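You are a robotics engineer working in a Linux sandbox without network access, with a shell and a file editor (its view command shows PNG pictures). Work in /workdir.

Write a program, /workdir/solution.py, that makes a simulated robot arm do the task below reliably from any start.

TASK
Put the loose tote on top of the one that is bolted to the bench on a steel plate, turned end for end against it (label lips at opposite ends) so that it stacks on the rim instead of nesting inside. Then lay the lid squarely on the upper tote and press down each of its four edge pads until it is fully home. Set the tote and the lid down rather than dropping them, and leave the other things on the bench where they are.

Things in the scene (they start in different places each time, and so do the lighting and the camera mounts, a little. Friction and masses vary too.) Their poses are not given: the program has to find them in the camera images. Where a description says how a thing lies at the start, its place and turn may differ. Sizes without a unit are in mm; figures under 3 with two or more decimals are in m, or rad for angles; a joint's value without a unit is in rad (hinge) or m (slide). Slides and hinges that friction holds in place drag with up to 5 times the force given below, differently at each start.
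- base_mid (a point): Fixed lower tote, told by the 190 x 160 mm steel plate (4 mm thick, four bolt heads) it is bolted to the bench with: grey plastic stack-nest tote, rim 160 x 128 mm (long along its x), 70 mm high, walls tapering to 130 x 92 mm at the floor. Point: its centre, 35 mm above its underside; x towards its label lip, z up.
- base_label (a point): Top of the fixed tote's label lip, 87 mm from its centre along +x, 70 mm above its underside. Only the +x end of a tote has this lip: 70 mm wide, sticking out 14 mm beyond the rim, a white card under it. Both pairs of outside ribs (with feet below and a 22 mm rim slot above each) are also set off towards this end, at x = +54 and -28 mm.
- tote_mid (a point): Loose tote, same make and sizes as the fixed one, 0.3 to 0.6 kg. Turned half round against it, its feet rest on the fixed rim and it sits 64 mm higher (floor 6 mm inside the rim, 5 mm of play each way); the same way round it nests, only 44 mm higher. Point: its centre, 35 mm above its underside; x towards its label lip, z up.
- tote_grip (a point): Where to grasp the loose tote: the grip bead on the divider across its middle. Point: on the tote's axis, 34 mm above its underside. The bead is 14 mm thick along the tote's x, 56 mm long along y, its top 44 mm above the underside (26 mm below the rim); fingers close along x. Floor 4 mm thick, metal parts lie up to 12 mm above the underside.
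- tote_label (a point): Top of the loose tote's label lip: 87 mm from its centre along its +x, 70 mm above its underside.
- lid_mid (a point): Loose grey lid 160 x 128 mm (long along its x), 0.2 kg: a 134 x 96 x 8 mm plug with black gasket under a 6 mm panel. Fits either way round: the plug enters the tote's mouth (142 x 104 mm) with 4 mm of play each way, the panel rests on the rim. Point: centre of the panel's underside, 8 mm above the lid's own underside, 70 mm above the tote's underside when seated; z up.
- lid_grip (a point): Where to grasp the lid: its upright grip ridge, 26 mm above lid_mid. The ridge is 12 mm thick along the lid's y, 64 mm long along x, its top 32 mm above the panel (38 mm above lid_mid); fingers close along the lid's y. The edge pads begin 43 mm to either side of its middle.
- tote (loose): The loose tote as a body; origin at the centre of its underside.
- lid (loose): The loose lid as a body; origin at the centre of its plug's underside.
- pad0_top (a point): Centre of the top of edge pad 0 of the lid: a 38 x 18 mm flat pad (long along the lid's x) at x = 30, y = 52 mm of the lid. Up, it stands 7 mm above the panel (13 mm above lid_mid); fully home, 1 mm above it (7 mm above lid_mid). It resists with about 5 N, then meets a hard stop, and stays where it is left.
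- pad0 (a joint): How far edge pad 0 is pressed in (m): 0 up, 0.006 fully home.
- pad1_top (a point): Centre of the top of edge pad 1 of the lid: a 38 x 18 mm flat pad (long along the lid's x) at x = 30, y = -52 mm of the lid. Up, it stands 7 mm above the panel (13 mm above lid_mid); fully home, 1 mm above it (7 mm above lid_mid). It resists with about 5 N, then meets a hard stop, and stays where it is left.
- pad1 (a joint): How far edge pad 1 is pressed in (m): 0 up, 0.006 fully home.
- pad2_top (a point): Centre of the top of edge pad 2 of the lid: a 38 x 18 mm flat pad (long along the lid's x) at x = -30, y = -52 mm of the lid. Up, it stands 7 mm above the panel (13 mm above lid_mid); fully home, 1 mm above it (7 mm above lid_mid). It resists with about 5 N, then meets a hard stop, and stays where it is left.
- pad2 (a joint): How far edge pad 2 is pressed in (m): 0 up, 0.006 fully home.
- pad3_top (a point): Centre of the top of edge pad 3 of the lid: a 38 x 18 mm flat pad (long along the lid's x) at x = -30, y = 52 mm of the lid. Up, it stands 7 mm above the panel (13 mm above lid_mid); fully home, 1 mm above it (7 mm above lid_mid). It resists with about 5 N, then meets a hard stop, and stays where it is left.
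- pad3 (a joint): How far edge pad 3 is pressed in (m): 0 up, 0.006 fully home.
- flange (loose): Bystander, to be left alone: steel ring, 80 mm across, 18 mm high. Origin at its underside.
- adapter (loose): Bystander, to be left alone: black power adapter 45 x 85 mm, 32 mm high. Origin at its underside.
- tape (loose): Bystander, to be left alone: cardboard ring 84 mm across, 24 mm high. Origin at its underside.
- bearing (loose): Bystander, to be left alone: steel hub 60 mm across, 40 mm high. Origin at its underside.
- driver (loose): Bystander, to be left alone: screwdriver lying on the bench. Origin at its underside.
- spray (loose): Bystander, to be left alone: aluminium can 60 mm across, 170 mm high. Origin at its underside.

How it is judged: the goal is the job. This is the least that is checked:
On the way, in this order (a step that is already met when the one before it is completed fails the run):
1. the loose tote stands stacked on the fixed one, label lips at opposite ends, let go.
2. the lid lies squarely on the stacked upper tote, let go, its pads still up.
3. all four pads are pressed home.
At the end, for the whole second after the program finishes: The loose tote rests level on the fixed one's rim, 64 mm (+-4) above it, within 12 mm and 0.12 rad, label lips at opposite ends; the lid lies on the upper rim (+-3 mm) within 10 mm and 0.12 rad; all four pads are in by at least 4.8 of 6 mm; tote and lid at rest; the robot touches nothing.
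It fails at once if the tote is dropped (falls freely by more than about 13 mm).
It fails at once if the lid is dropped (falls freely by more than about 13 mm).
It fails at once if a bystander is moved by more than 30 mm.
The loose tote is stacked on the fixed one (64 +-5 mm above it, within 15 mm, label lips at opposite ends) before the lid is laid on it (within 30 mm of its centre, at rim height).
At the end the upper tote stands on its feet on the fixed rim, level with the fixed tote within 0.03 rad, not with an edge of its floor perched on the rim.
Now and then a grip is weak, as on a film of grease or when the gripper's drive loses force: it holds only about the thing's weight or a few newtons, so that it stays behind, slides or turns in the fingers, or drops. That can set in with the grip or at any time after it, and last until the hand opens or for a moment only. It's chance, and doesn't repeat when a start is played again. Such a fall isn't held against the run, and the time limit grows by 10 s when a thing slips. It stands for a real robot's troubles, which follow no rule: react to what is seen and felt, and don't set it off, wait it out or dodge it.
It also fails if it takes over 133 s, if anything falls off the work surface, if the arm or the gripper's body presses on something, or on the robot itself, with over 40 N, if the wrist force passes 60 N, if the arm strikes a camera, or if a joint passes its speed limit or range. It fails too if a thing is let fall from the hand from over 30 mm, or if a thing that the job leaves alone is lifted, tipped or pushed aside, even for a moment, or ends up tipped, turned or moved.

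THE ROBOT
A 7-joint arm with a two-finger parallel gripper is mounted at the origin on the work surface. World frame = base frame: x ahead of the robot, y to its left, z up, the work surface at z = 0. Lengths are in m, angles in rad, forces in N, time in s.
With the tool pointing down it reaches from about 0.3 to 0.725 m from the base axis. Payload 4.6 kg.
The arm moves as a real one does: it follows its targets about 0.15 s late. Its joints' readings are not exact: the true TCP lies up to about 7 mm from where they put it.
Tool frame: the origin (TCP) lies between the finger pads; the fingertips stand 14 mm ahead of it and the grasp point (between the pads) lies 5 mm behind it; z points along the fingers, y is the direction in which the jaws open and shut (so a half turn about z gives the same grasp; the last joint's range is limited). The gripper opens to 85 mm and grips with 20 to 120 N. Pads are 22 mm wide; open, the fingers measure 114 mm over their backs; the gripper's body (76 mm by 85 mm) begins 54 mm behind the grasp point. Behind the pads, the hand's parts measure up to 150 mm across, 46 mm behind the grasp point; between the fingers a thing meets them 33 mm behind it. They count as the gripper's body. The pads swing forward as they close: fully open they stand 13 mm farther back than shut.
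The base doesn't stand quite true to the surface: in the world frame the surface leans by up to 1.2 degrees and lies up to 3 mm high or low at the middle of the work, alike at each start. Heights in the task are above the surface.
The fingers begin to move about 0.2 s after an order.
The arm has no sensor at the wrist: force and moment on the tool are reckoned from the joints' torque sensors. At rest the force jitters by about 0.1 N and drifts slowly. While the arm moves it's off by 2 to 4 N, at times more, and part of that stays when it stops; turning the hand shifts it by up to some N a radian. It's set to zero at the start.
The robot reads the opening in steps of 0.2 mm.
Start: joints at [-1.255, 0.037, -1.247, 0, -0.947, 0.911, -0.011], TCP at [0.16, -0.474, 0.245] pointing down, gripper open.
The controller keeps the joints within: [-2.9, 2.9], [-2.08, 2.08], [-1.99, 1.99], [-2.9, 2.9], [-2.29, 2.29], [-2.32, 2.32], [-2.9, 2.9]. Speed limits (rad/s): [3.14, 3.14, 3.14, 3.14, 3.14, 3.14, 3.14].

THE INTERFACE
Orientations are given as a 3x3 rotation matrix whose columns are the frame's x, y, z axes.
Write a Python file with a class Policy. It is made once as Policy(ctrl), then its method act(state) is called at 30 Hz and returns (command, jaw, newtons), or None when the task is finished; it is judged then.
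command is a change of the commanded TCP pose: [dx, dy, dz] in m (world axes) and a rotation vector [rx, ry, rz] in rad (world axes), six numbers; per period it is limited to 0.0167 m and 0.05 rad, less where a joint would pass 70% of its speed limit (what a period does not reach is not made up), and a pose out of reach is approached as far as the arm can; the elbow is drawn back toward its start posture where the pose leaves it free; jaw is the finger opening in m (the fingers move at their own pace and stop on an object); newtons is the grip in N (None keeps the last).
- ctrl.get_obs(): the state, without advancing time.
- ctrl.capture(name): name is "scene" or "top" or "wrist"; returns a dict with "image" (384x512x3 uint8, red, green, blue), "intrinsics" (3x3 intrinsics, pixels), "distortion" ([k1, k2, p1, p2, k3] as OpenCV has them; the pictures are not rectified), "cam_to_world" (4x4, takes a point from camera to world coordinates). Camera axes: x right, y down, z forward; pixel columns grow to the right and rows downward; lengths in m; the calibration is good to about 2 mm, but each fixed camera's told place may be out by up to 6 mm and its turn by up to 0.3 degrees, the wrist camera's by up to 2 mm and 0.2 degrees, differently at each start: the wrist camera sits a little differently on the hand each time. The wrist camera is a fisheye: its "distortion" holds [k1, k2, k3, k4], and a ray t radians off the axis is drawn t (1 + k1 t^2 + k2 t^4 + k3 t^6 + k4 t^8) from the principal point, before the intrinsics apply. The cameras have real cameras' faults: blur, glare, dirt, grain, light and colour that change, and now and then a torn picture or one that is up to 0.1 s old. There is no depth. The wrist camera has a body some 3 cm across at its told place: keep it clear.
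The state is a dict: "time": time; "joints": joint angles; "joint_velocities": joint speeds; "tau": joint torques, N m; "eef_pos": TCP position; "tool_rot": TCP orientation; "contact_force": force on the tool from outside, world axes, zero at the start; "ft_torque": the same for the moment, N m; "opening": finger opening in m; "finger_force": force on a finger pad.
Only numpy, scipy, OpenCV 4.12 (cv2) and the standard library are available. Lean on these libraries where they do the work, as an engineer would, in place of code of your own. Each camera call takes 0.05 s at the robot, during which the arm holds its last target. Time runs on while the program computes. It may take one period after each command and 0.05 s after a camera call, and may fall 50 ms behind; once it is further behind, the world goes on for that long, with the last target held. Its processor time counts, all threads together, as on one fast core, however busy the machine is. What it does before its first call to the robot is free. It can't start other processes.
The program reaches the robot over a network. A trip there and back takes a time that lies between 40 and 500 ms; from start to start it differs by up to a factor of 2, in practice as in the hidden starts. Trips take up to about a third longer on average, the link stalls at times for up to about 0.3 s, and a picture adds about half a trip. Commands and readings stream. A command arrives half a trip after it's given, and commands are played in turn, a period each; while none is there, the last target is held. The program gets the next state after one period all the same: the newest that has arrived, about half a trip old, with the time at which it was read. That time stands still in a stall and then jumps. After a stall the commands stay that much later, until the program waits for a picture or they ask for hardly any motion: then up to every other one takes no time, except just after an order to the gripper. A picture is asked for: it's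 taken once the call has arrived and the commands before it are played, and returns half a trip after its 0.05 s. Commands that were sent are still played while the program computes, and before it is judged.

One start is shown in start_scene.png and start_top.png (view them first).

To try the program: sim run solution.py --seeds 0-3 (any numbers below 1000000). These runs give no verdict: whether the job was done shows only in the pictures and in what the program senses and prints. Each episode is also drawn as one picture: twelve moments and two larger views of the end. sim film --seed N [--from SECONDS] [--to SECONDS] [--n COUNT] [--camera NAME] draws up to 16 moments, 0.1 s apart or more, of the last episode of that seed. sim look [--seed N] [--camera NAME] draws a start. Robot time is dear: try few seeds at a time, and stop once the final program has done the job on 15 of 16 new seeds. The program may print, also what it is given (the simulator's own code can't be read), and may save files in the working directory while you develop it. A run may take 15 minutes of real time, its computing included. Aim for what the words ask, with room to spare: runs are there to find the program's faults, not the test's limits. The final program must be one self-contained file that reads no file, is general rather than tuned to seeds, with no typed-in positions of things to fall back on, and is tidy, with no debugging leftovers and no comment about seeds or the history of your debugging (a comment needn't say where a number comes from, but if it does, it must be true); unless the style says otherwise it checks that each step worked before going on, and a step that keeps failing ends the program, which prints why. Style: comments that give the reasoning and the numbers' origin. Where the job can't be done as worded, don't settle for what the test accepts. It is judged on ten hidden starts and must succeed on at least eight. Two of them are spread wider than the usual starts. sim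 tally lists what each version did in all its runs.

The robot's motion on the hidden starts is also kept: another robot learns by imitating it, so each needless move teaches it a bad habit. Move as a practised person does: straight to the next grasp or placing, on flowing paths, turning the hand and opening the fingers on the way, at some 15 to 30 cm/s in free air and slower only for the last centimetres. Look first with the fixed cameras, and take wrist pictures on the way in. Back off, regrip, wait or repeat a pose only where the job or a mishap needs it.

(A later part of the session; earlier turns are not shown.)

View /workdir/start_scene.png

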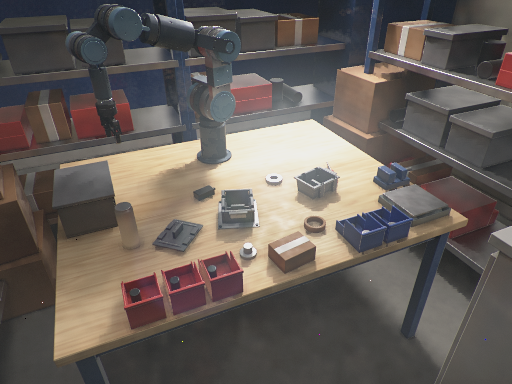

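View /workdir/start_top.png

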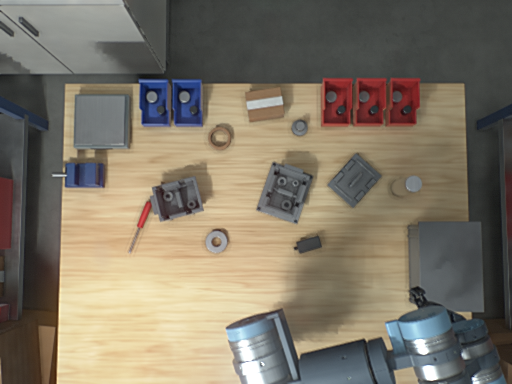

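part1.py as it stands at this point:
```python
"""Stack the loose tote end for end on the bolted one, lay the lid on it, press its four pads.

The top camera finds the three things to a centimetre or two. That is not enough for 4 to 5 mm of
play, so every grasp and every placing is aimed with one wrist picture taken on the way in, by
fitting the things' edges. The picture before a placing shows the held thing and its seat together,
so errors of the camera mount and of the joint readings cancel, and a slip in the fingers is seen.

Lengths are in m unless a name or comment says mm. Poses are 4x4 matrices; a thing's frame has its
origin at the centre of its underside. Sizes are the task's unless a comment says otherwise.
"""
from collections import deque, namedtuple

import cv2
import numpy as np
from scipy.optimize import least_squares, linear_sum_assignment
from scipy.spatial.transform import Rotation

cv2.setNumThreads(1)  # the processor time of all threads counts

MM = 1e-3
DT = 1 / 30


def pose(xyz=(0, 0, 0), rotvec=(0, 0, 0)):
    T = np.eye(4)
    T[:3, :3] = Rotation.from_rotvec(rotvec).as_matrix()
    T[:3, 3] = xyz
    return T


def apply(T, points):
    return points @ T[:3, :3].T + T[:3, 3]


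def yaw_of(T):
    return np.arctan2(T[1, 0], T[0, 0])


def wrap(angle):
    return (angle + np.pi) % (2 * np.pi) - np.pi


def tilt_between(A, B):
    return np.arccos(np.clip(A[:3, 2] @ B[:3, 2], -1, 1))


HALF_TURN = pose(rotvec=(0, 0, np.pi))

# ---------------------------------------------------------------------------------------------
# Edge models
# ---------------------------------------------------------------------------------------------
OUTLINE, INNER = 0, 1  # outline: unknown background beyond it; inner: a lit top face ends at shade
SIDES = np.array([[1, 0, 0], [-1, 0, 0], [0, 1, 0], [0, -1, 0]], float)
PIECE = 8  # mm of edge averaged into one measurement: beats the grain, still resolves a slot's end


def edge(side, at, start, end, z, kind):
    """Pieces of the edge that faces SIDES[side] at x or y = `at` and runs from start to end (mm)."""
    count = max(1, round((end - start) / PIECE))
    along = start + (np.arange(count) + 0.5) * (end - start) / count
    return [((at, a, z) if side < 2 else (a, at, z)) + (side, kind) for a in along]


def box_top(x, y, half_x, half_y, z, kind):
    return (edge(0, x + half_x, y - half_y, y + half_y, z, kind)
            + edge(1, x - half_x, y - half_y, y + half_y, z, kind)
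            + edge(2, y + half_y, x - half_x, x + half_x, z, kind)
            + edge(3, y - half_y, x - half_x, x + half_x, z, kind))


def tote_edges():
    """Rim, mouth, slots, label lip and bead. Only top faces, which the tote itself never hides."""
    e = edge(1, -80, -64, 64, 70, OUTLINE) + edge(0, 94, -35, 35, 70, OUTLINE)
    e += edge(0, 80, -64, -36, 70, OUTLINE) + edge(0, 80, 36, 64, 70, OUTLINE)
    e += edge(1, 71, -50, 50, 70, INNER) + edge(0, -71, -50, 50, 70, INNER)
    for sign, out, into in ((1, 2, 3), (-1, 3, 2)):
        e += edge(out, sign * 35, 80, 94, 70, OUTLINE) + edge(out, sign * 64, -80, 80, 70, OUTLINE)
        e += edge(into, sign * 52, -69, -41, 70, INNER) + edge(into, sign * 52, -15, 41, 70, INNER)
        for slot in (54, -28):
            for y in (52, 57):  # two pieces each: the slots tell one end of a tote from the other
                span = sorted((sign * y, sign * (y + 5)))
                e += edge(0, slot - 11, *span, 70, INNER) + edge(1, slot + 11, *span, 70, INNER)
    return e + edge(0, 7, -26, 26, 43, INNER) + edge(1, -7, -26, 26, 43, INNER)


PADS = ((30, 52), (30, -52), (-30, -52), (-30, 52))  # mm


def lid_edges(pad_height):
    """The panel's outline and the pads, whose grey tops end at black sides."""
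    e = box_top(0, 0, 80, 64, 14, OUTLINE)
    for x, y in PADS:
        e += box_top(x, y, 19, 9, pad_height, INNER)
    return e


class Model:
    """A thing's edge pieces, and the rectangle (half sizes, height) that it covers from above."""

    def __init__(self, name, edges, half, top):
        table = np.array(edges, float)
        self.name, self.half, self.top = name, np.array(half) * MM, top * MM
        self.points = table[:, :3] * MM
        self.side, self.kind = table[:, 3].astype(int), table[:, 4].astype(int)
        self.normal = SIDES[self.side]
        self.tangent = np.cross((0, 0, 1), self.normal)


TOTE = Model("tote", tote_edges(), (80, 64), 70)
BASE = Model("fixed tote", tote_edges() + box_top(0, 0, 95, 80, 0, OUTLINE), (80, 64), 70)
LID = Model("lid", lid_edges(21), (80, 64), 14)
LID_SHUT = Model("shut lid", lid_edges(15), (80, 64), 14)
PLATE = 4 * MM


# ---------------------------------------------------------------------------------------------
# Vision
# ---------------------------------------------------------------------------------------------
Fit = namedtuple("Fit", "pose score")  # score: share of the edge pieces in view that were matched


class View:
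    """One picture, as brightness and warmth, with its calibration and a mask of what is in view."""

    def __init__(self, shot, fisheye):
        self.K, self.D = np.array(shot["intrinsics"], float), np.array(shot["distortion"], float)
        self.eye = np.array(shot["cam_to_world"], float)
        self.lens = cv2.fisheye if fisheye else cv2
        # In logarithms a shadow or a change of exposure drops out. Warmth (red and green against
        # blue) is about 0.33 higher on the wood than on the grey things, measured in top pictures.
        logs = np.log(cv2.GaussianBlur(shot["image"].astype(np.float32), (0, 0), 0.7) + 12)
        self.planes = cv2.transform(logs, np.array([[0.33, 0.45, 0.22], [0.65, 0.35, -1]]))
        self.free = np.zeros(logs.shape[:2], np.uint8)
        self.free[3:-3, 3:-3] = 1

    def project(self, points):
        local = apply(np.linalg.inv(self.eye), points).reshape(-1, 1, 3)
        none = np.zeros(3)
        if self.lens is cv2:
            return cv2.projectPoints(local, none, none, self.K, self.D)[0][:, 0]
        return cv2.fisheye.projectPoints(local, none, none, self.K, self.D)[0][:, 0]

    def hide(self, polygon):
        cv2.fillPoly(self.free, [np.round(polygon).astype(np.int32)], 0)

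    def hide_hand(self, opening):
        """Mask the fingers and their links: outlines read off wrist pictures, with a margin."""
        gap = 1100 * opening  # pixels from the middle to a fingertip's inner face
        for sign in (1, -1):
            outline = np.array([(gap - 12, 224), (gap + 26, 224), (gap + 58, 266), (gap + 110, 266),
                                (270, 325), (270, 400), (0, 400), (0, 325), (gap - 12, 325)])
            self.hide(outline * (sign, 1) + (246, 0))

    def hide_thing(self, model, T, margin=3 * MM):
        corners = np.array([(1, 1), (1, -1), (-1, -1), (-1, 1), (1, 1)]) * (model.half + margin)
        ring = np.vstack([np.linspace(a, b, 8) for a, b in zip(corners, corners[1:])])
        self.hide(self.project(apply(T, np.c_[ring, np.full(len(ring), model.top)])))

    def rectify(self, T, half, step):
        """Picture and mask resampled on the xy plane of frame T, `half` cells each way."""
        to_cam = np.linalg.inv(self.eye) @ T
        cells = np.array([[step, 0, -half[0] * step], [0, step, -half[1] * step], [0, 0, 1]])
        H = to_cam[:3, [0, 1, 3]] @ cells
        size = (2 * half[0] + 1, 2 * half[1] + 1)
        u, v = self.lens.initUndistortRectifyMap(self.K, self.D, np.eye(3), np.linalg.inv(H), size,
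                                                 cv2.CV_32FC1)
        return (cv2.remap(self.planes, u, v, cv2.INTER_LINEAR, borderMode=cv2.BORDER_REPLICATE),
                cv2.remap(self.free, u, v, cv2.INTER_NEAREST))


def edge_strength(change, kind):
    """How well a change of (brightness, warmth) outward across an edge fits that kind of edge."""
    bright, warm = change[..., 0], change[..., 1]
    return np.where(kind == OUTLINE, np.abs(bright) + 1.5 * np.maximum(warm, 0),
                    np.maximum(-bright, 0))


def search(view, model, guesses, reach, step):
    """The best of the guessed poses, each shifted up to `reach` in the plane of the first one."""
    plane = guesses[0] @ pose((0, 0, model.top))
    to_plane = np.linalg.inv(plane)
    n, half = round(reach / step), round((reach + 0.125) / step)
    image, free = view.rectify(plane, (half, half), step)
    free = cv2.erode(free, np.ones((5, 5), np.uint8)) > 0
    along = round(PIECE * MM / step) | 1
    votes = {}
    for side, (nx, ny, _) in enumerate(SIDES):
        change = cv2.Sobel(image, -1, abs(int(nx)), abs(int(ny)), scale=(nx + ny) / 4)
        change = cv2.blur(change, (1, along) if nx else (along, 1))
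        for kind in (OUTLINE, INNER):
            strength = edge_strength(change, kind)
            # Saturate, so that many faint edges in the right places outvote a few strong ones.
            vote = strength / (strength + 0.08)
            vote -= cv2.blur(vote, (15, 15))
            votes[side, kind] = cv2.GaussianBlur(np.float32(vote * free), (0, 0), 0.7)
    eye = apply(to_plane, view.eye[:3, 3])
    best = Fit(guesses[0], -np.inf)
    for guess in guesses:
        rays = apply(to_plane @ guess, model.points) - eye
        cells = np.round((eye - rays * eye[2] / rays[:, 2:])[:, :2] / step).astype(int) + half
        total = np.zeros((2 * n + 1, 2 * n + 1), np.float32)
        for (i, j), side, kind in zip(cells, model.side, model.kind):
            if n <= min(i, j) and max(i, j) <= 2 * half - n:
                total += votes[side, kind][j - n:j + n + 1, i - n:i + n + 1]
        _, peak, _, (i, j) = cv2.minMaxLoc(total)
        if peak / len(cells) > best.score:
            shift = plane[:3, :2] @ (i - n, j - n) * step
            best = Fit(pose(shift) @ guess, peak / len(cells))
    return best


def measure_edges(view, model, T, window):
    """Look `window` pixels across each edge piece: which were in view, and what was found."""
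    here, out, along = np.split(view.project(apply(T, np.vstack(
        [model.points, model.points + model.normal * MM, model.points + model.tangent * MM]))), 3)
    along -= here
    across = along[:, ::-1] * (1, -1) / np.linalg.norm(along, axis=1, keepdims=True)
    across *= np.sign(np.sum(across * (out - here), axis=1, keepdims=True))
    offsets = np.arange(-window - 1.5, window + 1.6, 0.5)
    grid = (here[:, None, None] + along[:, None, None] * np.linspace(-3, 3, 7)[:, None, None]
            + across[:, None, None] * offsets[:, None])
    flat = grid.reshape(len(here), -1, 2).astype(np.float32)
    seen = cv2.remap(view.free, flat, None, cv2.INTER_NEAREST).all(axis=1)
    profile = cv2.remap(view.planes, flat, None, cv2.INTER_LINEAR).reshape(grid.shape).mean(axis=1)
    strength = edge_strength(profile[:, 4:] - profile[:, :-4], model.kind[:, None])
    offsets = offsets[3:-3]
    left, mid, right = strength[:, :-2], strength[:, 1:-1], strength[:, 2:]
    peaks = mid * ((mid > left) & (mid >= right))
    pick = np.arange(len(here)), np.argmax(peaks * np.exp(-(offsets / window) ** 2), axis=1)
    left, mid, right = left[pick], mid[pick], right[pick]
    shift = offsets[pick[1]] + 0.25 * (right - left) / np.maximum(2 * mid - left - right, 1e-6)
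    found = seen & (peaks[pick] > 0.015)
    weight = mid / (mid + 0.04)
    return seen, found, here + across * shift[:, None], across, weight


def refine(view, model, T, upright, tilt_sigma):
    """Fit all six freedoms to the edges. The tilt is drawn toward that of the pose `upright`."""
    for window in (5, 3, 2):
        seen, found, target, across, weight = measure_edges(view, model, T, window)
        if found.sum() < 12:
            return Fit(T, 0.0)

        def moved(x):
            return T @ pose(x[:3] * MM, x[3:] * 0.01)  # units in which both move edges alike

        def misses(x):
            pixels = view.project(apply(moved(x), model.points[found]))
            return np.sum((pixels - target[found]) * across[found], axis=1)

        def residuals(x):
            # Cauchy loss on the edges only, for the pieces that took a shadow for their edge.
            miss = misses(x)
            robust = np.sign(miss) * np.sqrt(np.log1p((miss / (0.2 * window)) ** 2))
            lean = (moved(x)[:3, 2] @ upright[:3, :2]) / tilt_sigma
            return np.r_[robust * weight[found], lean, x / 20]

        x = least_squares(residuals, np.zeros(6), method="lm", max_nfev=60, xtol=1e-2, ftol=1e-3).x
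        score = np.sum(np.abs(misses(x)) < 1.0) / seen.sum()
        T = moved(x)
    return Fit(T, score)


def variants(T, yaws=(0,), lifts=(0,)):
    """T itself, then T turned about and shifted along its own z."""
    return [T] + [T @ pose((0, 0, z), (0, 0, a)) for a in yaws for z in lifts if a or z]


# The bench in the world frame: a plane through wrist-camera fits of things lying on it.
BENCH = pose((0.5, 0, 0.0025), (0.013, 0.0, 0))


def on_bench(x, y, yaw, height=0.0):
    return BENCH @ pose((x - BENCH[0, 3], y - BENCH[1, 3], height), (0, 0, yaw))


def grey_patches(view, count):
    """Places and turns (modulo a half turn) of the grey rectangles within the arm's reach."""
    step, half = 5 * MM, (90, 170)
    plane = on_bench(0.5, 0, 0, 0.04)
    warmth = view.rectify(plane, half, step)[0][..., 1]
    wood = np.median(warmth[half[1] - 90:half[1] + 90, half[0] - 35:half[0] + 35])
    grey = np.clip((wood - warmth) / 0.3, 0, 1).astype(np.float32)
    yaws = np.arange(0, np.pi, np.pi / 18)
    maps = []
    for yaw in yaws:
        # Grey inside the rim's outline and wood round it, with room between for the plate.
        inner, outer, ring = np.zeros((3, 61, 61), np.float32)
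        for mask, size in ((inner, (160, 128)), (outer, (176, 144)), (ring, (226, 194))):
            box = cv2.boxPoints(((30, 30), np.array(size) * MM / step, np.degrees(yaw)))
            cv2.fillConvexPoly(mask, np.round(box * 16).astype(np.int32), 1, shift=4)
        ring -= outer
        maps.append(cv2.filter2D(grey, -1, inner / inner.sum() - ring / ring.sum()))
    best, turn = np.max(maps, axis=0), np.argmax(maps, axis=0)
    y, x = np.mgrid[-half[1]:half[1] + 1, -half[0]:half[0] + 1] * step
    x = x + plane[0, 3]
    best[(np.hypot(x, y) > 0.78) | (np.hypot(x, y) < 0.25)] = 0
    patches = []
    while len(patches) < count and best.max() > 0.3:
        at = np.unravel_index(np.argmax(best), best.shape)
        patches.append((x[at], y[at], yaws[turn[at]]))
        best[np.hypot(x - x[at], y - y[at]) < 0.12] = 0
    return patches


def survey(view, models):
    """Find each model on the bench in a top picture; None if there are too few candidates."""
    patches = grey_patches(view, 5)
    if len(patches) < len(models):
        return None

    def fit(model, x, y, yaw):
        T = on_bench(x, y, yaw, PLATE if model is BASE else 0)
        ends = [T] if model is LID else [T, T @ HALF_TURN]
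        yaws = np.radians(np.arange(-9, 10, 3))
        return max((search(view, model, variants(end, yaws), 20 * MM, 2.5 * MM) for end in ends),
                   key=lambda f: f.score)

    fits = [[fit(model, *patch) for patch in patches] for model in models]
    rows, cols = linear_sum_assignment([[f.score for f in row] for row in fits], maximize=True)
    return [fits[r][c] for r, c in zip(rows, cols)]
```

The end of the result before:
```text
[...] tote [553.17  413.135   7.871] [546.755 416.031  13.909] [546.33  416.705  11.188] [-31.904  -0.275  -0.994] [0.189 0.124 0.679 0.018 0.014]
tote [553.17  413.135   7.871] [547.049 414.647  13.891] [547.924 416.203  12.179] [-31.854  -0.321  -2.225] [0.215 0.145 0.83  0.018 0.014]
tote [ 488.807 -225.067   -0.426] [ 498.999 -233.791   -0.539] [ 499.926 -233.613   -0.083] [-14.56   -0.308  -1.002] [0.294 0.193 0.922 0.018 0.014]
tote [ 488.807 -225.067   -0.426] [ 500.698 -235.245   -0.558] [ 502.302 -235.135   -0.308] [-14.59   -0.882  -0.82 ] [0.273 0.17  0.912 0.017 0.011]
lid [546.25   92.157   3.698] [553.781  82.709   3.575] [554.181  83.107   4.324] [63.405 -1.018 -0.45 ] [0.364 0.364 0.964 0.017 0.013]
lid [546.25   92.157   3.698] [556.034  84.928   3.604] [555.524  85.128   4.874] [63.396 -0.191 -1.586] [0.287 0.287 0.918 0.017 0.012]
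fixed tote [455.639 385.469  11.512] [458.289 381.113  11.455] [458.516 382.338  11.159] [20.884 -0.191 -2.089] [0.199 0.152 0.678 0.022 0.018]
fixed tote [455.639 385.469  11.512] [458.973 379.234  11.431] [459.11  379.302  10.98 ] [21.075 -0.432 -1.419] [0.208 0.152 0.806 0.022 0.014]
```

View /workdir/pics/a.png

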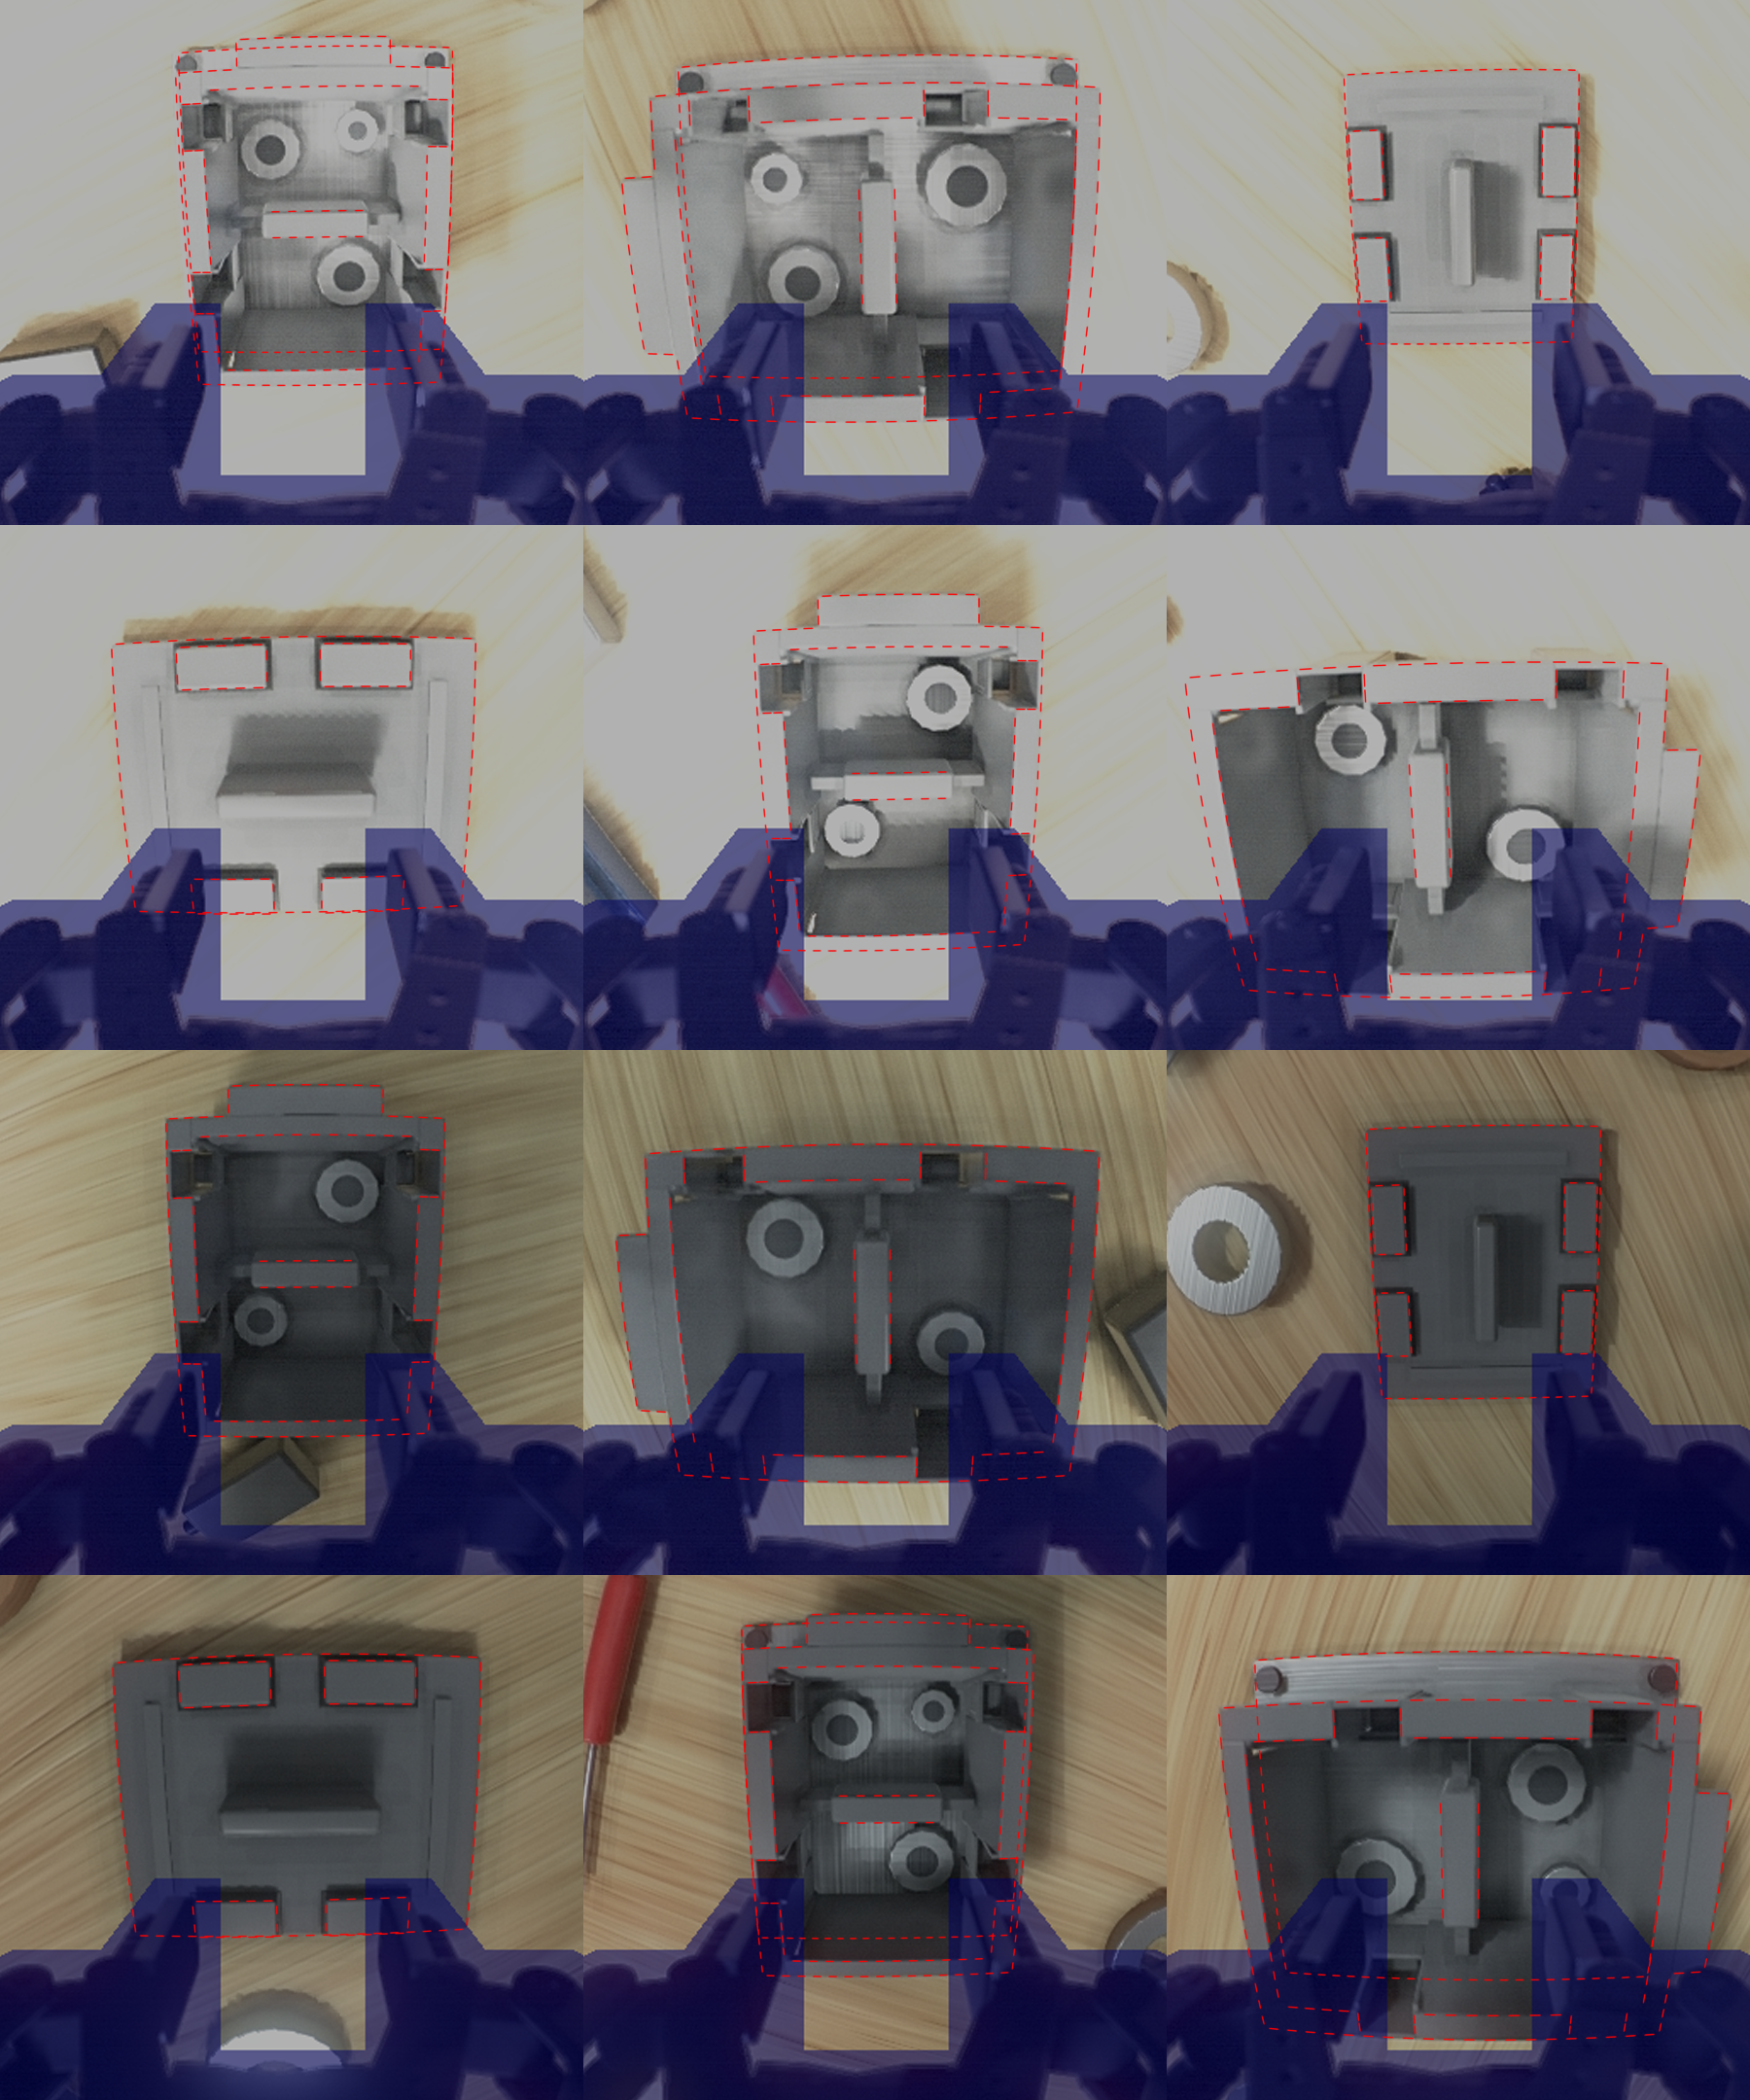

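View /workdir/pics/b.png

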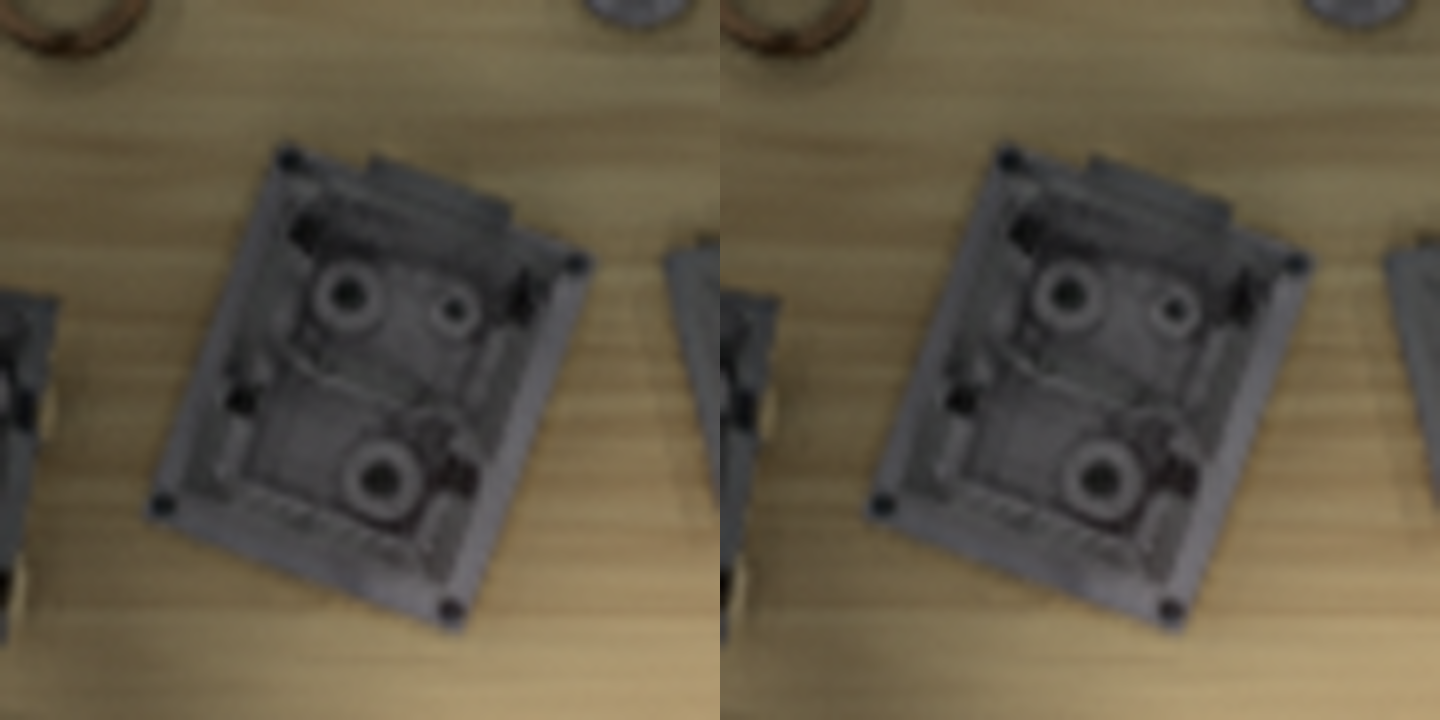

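```bash
cd /workdir; python3 - <<'E'
s=open('part1.py').read()
s=s.replace('''        self.tangent = np.cross((0, 0, 1), self.normal)
''','''        self.tangent = np.cross((0, 0, 1), self.normal)

    def unhidden(self, eye):
        """Which pieces an eye (in the thing's frame) sees: the rim hides part of the plate."""
        rays = self.points - eye
        at_top = eye + rays * (self.top - eye[2]) / rays[:, 2:]
        covered = (np.abs(at_top[:, :2]) < self.half + 2 * MM).all(axis=1)
        return ~(covered & (self.kind == OUTLINE) & (self.points[:, 2] < self.top - MM))
''')
s=s.replace('''    seen = cv2.remap(view.free, flat, None, cv2.INTER_NEAREST).all(axis=1)
''','''    seen = cv2.remap(view.free, flat, None, cv2.INTER_NEAREST).all(axis=1)
    seen &= model.unhidden(apply(np.linalg.inv(T), view.eye[:3, 3]))
''')
s=s.replace('''    best = Fit(guesses[0], -np.inf)
''','''    shown = model.unhidden(eye + (0, 0, model.top))
    best = Fit(guesses[0], -np.inf)
''')
s=s.replace("apply(to_plane @ guess, model.points) - eye","apply(to_plane @ guess, model.points[shown]) - eye")
s=s.replace("zip(cells, model.side, model.kind)","zip(cells, model.side[shown], model.kind[shown])")
s=s.replace("(0.013, 0.0, 0))","(0.019, -0.004, 0))")
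s=s[:s.index("def survey(")]+'''def survey(top, scene, models):
    """Each model's fit on the bench, from the fixed cameras; None if there are too few patches.

    The top picture gives the pose. The oblique one only adds to the score, since it tells the
    three things and a tote's two ends apart where flat light leaves the top picture in doubt.
    """
    patches = grey_patches(top, len(models) + 1)
    if len(patches) < len(models):
        return None

    def fit_end(model, T):
        T, score = search(top, model, variants(T, np.radians(range(-9, 10, 3))), 20 * MM, 2.5 * MM)
        return Fit(T, score + search(scene, model, [T], 30 * MM, 2.5 * MM).score)

    def fit(model, patch):
        T = on_bench(*patch, PLATE if model is BASE else 0)
        ends = [T] if model is LID else [T, T @ HALF_TURN]
        return max((fit_end(model, end) for end in ends), key=lambda f: f.score)

    fits = [[fit(model, patch) for patch in patches] for model in models]
    rows, cols = linear_sum_assignment([[f.score for f in row] for row in fits], maximize=True)
    return [fits[r][c] for r, c in zip(rows, cols)]
'''
open('part1.py','w').write(s)
E
cat > part2.py <<'E'


def fit_standing(view, model, guess, reach=25 * MM):
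    """Fit a thing that stands level near `guess`."""
    guesses = variants(guess, np.radians([-4, -2, 0, 2, 4]), np.array([-5, 0, 5]) * MM)
    return refine(view, model, search(view, model, guesses, reach, MM).pose, guess, 0.002)


def fit_held(view, model, guess, hand):
    """Fit a thing in the fingers. Flat pads let it slide, and swing about the line between them."""
    def slipped(swings, slides):
        local = np.linalg.inv(hand) @ guess
        return [guess] + [hand @ pose((0, 0, z), (0, a, 0)) @ local for a in swings for z in slides]

    T = search(view, model, slipped([0], np.arange(-3, 4) * MM), 6 * MM, MM).pose
    fit = refine(view, model, T, guess, 0.005)
    if fit.score < 0.7:
        guesses = slipped(np.radians(range(-30, 31, 3)), np.arange(-3, 25, 3) * MM)
        T = search(view, model, guesses, 20 * MM, MM).pose
        fit = max(fit, refine(view, model, T, T, 0.03), key=lambda f: f.score)
    return fit


# ---------------------------------------------------------------------------------------------
# Motion
# ---------------------------------------------------------------------------------------------
DOWN = pose(rotvec=(np.pi, 0, 0))
FAST, NEAR, SLOW = 0.28, 0.15, 0.03  # m/s: free air, between things, the last centimetre
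TURN_RATE = 1.25  # rad/s; a command is cut at 1.5
WRIST_RANGE = 2.7  # the last joint stops at 2.9
REACH = 0.715
TIP = 14 * MM  # fingertips ahead of the TCP
STIFFNESS = 22e3  # N/m of commanded overrun, measured by touching the bench 0.43 m from the base


def wrist_angle(T):
    """The last joint's angle for a hand that points down: 0 with the tool's x facing outward."""
    return wrap(np.arctan2(T[1, 3], T[0, 3]) - yaw_of(T))


def to_vector(T):
    """Hand pose as x, y, z, yaw and two tilts, the yaw unwrapped as the last joint must go."""
    axis = np.cross((0, 0, -1), T[:3, 2])
    tilt = axis / np.sinc(np.arccos(np.clip(-T[2, 2], -1, 1)) / np.pi)
    level = pose(rotvec=-tilt) @ T
    level[:3, 3] = T[:3, 3]
    return np.r_[T[:3, 3], np.arctan2(T[1, 3], T[0, 3]) - wrist_angle(level), tilt[:2]]


def to_pose(q):
    return pose(q[:3], (q[4], q[5], 0)) @ pose(rotvec=(0, 0, q[3])) @ DOWN


def raised(T, height):
    """T moved along the bench's normal."""
    return pose(BENCH[:3, 2] * height) @ T


def height_of(T):
    return (T[:3, 3] - BENCH[:3, 3]) @ BENCH[:3, 2]


def at_height(T, height):
    return raised(T, height - height_of(T))


def within_reach(T):
    T = T.copy()
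    T[:2, 3] *= min(1, REACH / np.hypot(*T[:2, 3]))
    return T


def plan_steps(start, legs):
    """Per-period steps through the (pose, speed) legs. Each leg speeds up while the one before it
    slows down, so the hand rounds the corners without stopping."""
    steps, at, last_ramp = np.zeros((0, 6)), start, 0
    for goal, speed in legs:
        goal = to_vector(goal)
        delta, at = goal - at, goal
        length, turn = np.linalg.norm(delta[:3]), np.linalg.norm(delta[3:])
        cruise = max(length / speed, turn / TURN_RATE)
        ramp = min(0.45, 0.15 + speed, np.sqrt(max(length, 0.1 * turn) / 0.7))
        ramp_count = max(2, round(ramp / DT))
        profile = np.convolve(np.ones(max(ramp_count, int(np.ceil(cruise / DT)))),
                              np.hanning(ramp_count + 2)[1:-1])
        first = len(steps) - min(last_ramp, ramp_count)
        steps = np.pad(steps, ((0, first + len(profile) - len(steps)), (0, 0)))
        steps[first:] += np.outer(profile / profile.sum(), delta)
        last_ramp = ramp_count
    return steps


class GiveUp(Exception):
    """The job cannot go on; the message says why."""


class Lost(Exception):
    """The fingers have shut on nothing."""


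class Arm:
    """The robot as seen by a script. Its moving methods are generators: each `yield` is one period.

    Readings are about half a second behind the commands (trip plus the arm's lag), so moves are
    planned ahead from the commanded pose, and only contacts wait for readings.
    """

    def __init__(self, ctrl, state):
        self.ctrl, self.state = ctrl, state
        self.q = to_vector(self.measured())
        self.velocity = np.zeros(6)
        self.jaw, self.least_opening = state["opening"], None
        self.trip = 0.4

    def measured(self):
        T = pose(self.state["eef_pos"])
        T[:3, :3] = self.state["tool_rot"]
        return T

    def commanded(self):
        return to_pose(self.q)

    def force_up(self):
        return self.state["contact_force"] @ BENCH[:3, 2]

    def step(self, delta):
        before = self.commanded()
        self.q, self.velocity = self.q + delta, delta
        turn = Rotation.from_matrix(self.commanded()[:3, :3] @ before[:3, :3].T).as_rotvec()
        self.state = yield np.r_[delta[:3], turn], self.jaw, GRIP_FORCE
        if self.least_opening is not None and self.state["opening"] < self.least_opening:
            self.least_opening = None
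            raise Lost

    def move(self, *legs):
        for delta in plan_steps(self.q, legs):
            yield from self.step(delta)

    def brake(self):
        for delta in np.outer(np.linspace(1, 0, 8)[1:], self.velocity):
            yield from self.step(delta)

    def wait(self, seconds, until=lambda: False):
        for _ in range(round(seconds / DT)):
            if until():
                break
            yield from self.step(np.zeros(6))

    def fixed_views(self):
        top = View(self.ctrl.capture("top"), fisheye=False)
        before = self.ctrl.get_obs()["time"]
        shot = self.ctrl.capture("scene")
        self.state = self.ctrl.get_obs()
        return top, View(shot, fisheye=False)

    def wrist_view(self):
        """A picture can be 0.1 s old and the arm lags 0.15 s, so let it come to rest first."""
        yield from self.wait(0.27)
        view = View(self.ctrl.capture("wrist"), fisheye=True)
        self.state = self.ctrl.get_obs()
        view.hide_hand(self.state["opening"])
        # The controller drops what it cannot reach: count on from where the arm really is.
        if np.linalg.norm(self.state["eef_pos"] - self.q[:3]) > 2 * MM:
            yield from self.wait(0.5)
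            self.q = to_vector(self.measured())
        return view

    def feel_down(self, depth, zero, enough, limit):
        """Creep down until the upward force exceeds `zero` by `enough` (True) or for `depth`.

        The steps that the readings do not show yet are kept so small that the force would stay
        under `limit` even if all of them ran into something rigid.
        """
        count = round((self.trip + 0.15) / DT)
        unseen = deque([0.0] * count, count)
        gone, stale, stamp, idle = 0.0, 0, None, 0
        while self.force_up() - zero < enough:
            stale = stale + 1 if self.state["time"] == stamp else 0
            stamp = self.state["time"]
            room = (limit - max(self.force_up() - zero, 0)) / STIFFNESS
            advance = np.clip(min(room / count, room - sum(unseen) + unseen[0]), 0, depth - gone)
            if stale > 2:  # the link has stalled
                advance = 0.0
            else:
                unseen.append(advance)
                idle += gone >= depth
            if idle > count:
                return False
            gone += advance
            yield from self.step(np.r_[-advance * BENCH[:3, 2], 0, 0, 0])
        return True


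# ---------------------------------------------------------------------------------------------
# The job
# ---------------------------------------------------------------------------------------------
GRIP_FORCE = 30
OPEN = 40 * MM
ATTEMPTS = 4
GOOD_FIT = 0.5

Load = namedtuple("Load", "model grip width seat_model seats entry")
TOTE_LOAD = Load(TOTE, pose((0, 0, 33 * MM), (0, 0, np.pi / 2)) @ DOWN, 14 * MM,
                 BASE, [pose((0, 0, 64 * MM)) @ HALF_TURN], 6 * MM)
LID_LOAD = Load(LID, pose((0, 0, 34 * MM)) @ DOWN, 12 * MM,
                TOTE, [pose((0, 0, 62 * MM)), pose((0, 0, 62 * MM)) @ HALF_TURN], 8 * MM)
CLEAR = 35 * MM


class Policy:
    def __init__(self, ctrl):
        self.ctrl, self.arm, self.script = ctrl, None, None

    def act(self, state):
        try:
            if self.script is None:
                self.arm = Arm(self.ctrl, state)
                self.script = self.job()
                return next(self.script)
            return self.script.send(state)
        except StopIteration:
            print("Done: tote stacked, lid on, four pads home.")
        except GiveUp as reason:
            print("Stopped:", reason)
        return None

    def note(self, *words):
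        print(f"{self.arm.state['time']:.1f} s:", *words)

    def job(self):
        self.arm.jaw = OPEN
        base, tote, lid = self.find([BASE, TOTE, LID])
        self.bias = None
        tote = yield from self.put_on(TOTE_LOAD, tote, base)
        lid = yield from self.put_on(LID_LOAD, pose(self.bias) @ lid, tote)
        yield from self.press_pads(lid)

    def find(self, models):
        for _ in range(ATTEMPTS):
            fits = survey(*self.arm.fixed_views(), models)
            if fits and min(fit.score for fit in fits) > 0.2:
                return [fit.pose for fit in fits]
        raise GiveUp("the fixed cameras do not show " + ", ".join(m.name for m in models))

    def look(self, model, guess):
        for _ in range(2):
            view = yield from self.arm.wrist_view()
            fit = fit_standing(view, model, guess)
            if fit.score >= GOOD_FIT:
                return fit.pose
        return None

    def choose_grip(self, load, thing, below):
        now = self.arm.commanded()
        options = []
        for grip in (load.grip, HALF_TURN @ load.grip):
            for seat in load.seats:
                hands = now, thing @ grip, below @ seat @ grip
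                angles = [wrist_angle(hand) for hand in hands]
                cost = 100 * max(0, np.abs(angles[1:]).max() - WRIST_RANGE)
                for a, b in zip(hands, hands[1:]):
                    delta = to_vector(b) - to_vector(a)
                    turn = abs(delta[3]) / TURN_RATE
                    cost += max(np.linalg.norm(delta[:2]) / FAST, turn) + 0.3 * turn
                if load is TOTE_LOAD and hands[2][:2, 0] @ (hands[2] - hands[1])[:2, 3] < 0:
                    cost += 2
                options.append((cost, grip, seat))
        return min(options, key=lambda option: option[0])[1:]

    def put_on(self, load, thing, below):
        arm, name = self.arm, load.model.name
        for _ in range(ATTEMPTS):
            grip, seat = self.choose_grip(load, thing, below)
            hover = raised(thing @ grip, 0.105)
            top = max(height_of(arm.commanded()), height_of(hover))
            yield from arm.move((at_height(hover, (top + height_of(hover)) / 2), FAST), (hover, NEAR))
            seen = yield from self.look(load.model, thing)
            if seen is None:
                raise GiveUp("no " + name)
            if self.bias is None:
                self.bias = (seen - thing)[:3, 3] * (1, 1, 0)
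                below = pose(self.bias) @ below
            thing = seen
            try:
                yield from self.grasp(load, thing @ grip)
                below = yield from self.carry_and_set_down(load, thing, grip, below, seat)
            except Lost:
                self.note("lost", name)
                yield from arm.brake()
                raise GiveUp("lost")
            yield from arm.move((raised(arm.commanded(), 0.09), FAST))
            thing = yield from self.look(load.model, below @ seat)
            if thing is None:
                raise GiveUp("not seen after")
            off = np.linalg.inv(below @ seat) @ thing
            self.note(name, "off", (off[:3, 3] / MM).round(1), yaw_of(off).round(3))
            return thing

    def grasp(self, load, hand):
        arm = self.arm
        yield from arm.move((raised(hand, 0.03), FAST), (hand, 0.08))
        arm.jaw = 0.0
        yield from arm.wait(2.5, until=lambda: arm.state["opening"] < load.width + 2 * MM)
        arm.least_opening = load.width - 5 * MM

    def carry_and_set_down(self, load, thing, grip, below, seat):
        arm = self.arm
        start = arm.commanded()
        hover = raised(below @ seat @ grip, load.entry + CLEAR)
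        if load is TOTE_LOAD:
            stop = hover @ pose((-45 * MM, 0, 0))
        else:
            side = np.sign(hover[:2, 1] @ (start - hover)[:2, 3])
            stop = hover @ pose((-15 * MM, side * 75 * MM, 0))
        stop = within_reach(stop)
        yield from arm.move((at_height(start, height_of(stop)), FAST), (stop, FAST))
        for _ in range(3):
            view = yield from arm.wrist_view()
            hand = arm.measured()
            held = fit_held(view, load.model, hand @ np.linalg.inv(grip), hand)
            view.hide_thing(load.model, held.pose)
            under = fit_standing(view, load.seat_model, below)
            if min(held.score, under.score) >= GOOD_FIT:
                break
        else:
            raise GiveUp("no seat")
        below, was, grip = under.pose, grip, np.linalg.inv(held.pose) @ hand
        d = np.linalg.inv(was) @ grip
        self.note("in hand", (d[:3, 3] / MM).round(1), np.degrees(Rotation.from_matrix(d[:3, :3]).as_rotvec()).round(2))
        goal = below @ seat @ grip
        zero = arm.force_up()
        yield from arm.move((raised(goal, load.entry + 20 * MM), NEAR),
                            (raised(goal, load.entry + 4 * MM), 0.08), (raised(goal, 2 * MM), SLOW))
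        touched = yield from arm.feel_down(6 * MM, zero, 6, 28)
        self.note("touch", touched, round((height_of(arm.measured()) - height_of(goal)) / MM, 2))
        arm.jaw, arm.least_opening = OPEN, None
        yield from arm.move((at_height(arm.commanded(), height_of(arm.measured())), SLOW))
        yield from arm.wait(2, until=lambda: arm.state["opening"] > load.width + 3 * MM)
        return below

    def press_pads(self, lid):
        arm = self.arm
        if abs(wrap(yaw_of(lid) - yaw_of(arm.commanded()))) > np.pi / 2:
            lid = lid @ HALF_TURN
        arm.jaw = 0.0
        zero, offset, margin = arm.force_up(), 0.0, 1.5 * MM
        legs = []
        for number, (x, y) in enumerate(((27, 51), (-27, 51), (-27, -51), (27, -51))):
            home = lid @ pose((x * MM, y * MM, 15 * MM + TIP + offset)) @ DOWN
            hop = (42 if number % 2 == 0 else 16) * MM
            if number:
                legs = [(raised(last, hop), NEAR)]
            yield from arm.move(*legs, (raised(home, hop), NEAR), (raised(home, 9 * MM), NEAR),
                                (raised(home, margin), 0.02))
            ok = yield from arm.feel_down(8 * MM, zero, 30, 44)
            miss = height_of(arm.measured()) - height_of(home)
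            self.note("pad", ok, round(miss / MM, 2))
            offset, margin, last = offset + miss, 0.3 * MM, home
        yield from arm.move((raised(last, 50 * MM), NEAR), (lid @ pose((0, 0, 0.125)) @ DOWN, NEAR))
        yield from self.look(LID_SHUT, lid)
E
cat part1.py part2.py > solution.py
cat > devtail.py <<'E'


# ---- development logging (not part of the solution)
import pickle, os, time as _time
np.set_printoptions(precision=3,suppress=True,linewidth=170)
_REC={'caps':[],'log':[],'fits':[]}
class _Ctrl:
    def __init__(s,c): s.c=c
    def get_obs(s): return s.c.get_obs()
    def capture(s,n):
        r=s.c.capture(n);_REC['caps'].append((n,r,s.c.get_obs(),len(_REC['log'])));return r
def _wrapfit(name):
    f=globals()[name]
    def g(view,model,*a,**k):
        r=f(view,model,*a,**k)
        _REC['fits'].append((name,len(_REC['caps'])-1,model.name,a,tuple(r),np.packbits(view.free)))
        print('    [%s %s score %.2f h %.1f]'%(name,model.name,r.score,height_of(r.pose)*1000))
        return r
    globals()[name]=g
for _n in ('fit_standing','fit_held','fit_askew'):
    if _n in globals(): _wrapfit(_n)
_P=Policy
class Policy(_P):
    def __init__(s,c): super().__init__(_Ctrl(c))
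    def act(s,st):
        try: r=super().act(st)
        except Exception:
            import traceback;print(traceback.format_exc());r=None
        _REC['log'].append((st,s.arm.q.copy(),s.arm.jaw))
        if r is None or len(_REC['log'])%150==0:
            if not hasattr(s,'fn'): s.fn='r%d_%d'%(int(_time.time())%100000,os.getpid());print('file',s.fn)
            pickle.dump(_REC,open('/workdir/data/%s.pkl'%s.fn,'wb'))
        return r
E
cat solution.py devtail.py > dev.py; sim run dev.py --seeds 0-1
```

```text
seed 0: ran (43.91 s, 0.2 s of it while the program computed)
  peaks (forces smoothed over 0.04 s; joint_speed as a share of its limit): {'wrist_N': 35.26, 'joint_speed': 0.52}
  printed:
        [fit_standing tote score 0.84 h 1.4]
    file r17964_5226
        [fit_held tote score 0.74 h 109.6]
        [fit_standing fixed tote score 0.84 h 2.0]
    11.8 s: in hand [ 0.7 -0.9  0.3] [-0.19 -0.19  0.  ]
    14.2 s: touch True 0.31
        [fit_standing tote score 0.75 h 65.4]
    16.2 s: tote off [-0.2  0.8 -0.6] 0.001
        [fit_standing lid score 0.98 h 0.3]
        [fit_held lid score 0.76 h 172.3]
        [fit_standing tote score 0.73 h 65.8]
    24.1 s: in hand [-0.3  0.7  1.5] [ 0.03  0.13 -0.2 ]
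    26.5 s: touch True 0.93
        [fit_standing lid score 0.89 h 126.6]
    28.8 s: lid off [-0.   1.1 -1.2] 0.003
    32.3 s: pad True -0.57
    34.9 s: pad True -0.16
    37.9 s: pad True -0.18
    40.6 s: pad True 0.18
        [fit_standing shut lid score 0.87 h 126.3]
    Done: tote stacked, lid on, four pads home.
seed 1: ran (43.8 s, 0.42 s of it while the program computed)
  peaks (forces smoothed over 0.04 s; joint_speed as a share of its limit): {'wrist_N': 38.92, 'joint_speed': 0.43}
  printed:
        [fit_standing tote score 0.81 h 1.9]
    file r17965_5227
        [fit_held tote score 0.64 h 109.3]
        [fit_standing fixed tote score 0.94 h 1.4]
    10.8 s: in hand [ 0.1  1.5 -0.1] [ 0.6  -0.11  0.16]
    13.1 s: touch True 1.11
        [fit_standing tote score 0.90 h 65.4]
    15.2 s: tote off [ 0.1  0.2 -0. ] -0.003
        [fit_standing lid score 0.94 h 0.4]
        [fit_held lid score 0.79 h 171.9]
        [fit_standing tote score 0.85 h 65.6]
    22.3 s: in hand [-0.3  1.1  1.2] [-0.08  0.11  0.14]
    25.1 s: touch True 0.17
        [fit_standing lid score 0.92 h 126.4]
    27.4 s: lid off [-0.   0.4 -1.2] -0.002
    31.3 s: pad True -0.72
    34.2 s: pad True -0.12
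    37.4 s: pad True 0.1
    40.3 s: pad True 0.12
        [fit_standing shut lid score 0.81 h 125.8]
    Done: tote stacked, lid on, four pads home.
seed 0 drawn, picture: /workdir/pics/film_12_0.png
seed 1 drawn, picture: /workdir/pics/film_12_1.png
2 run
```

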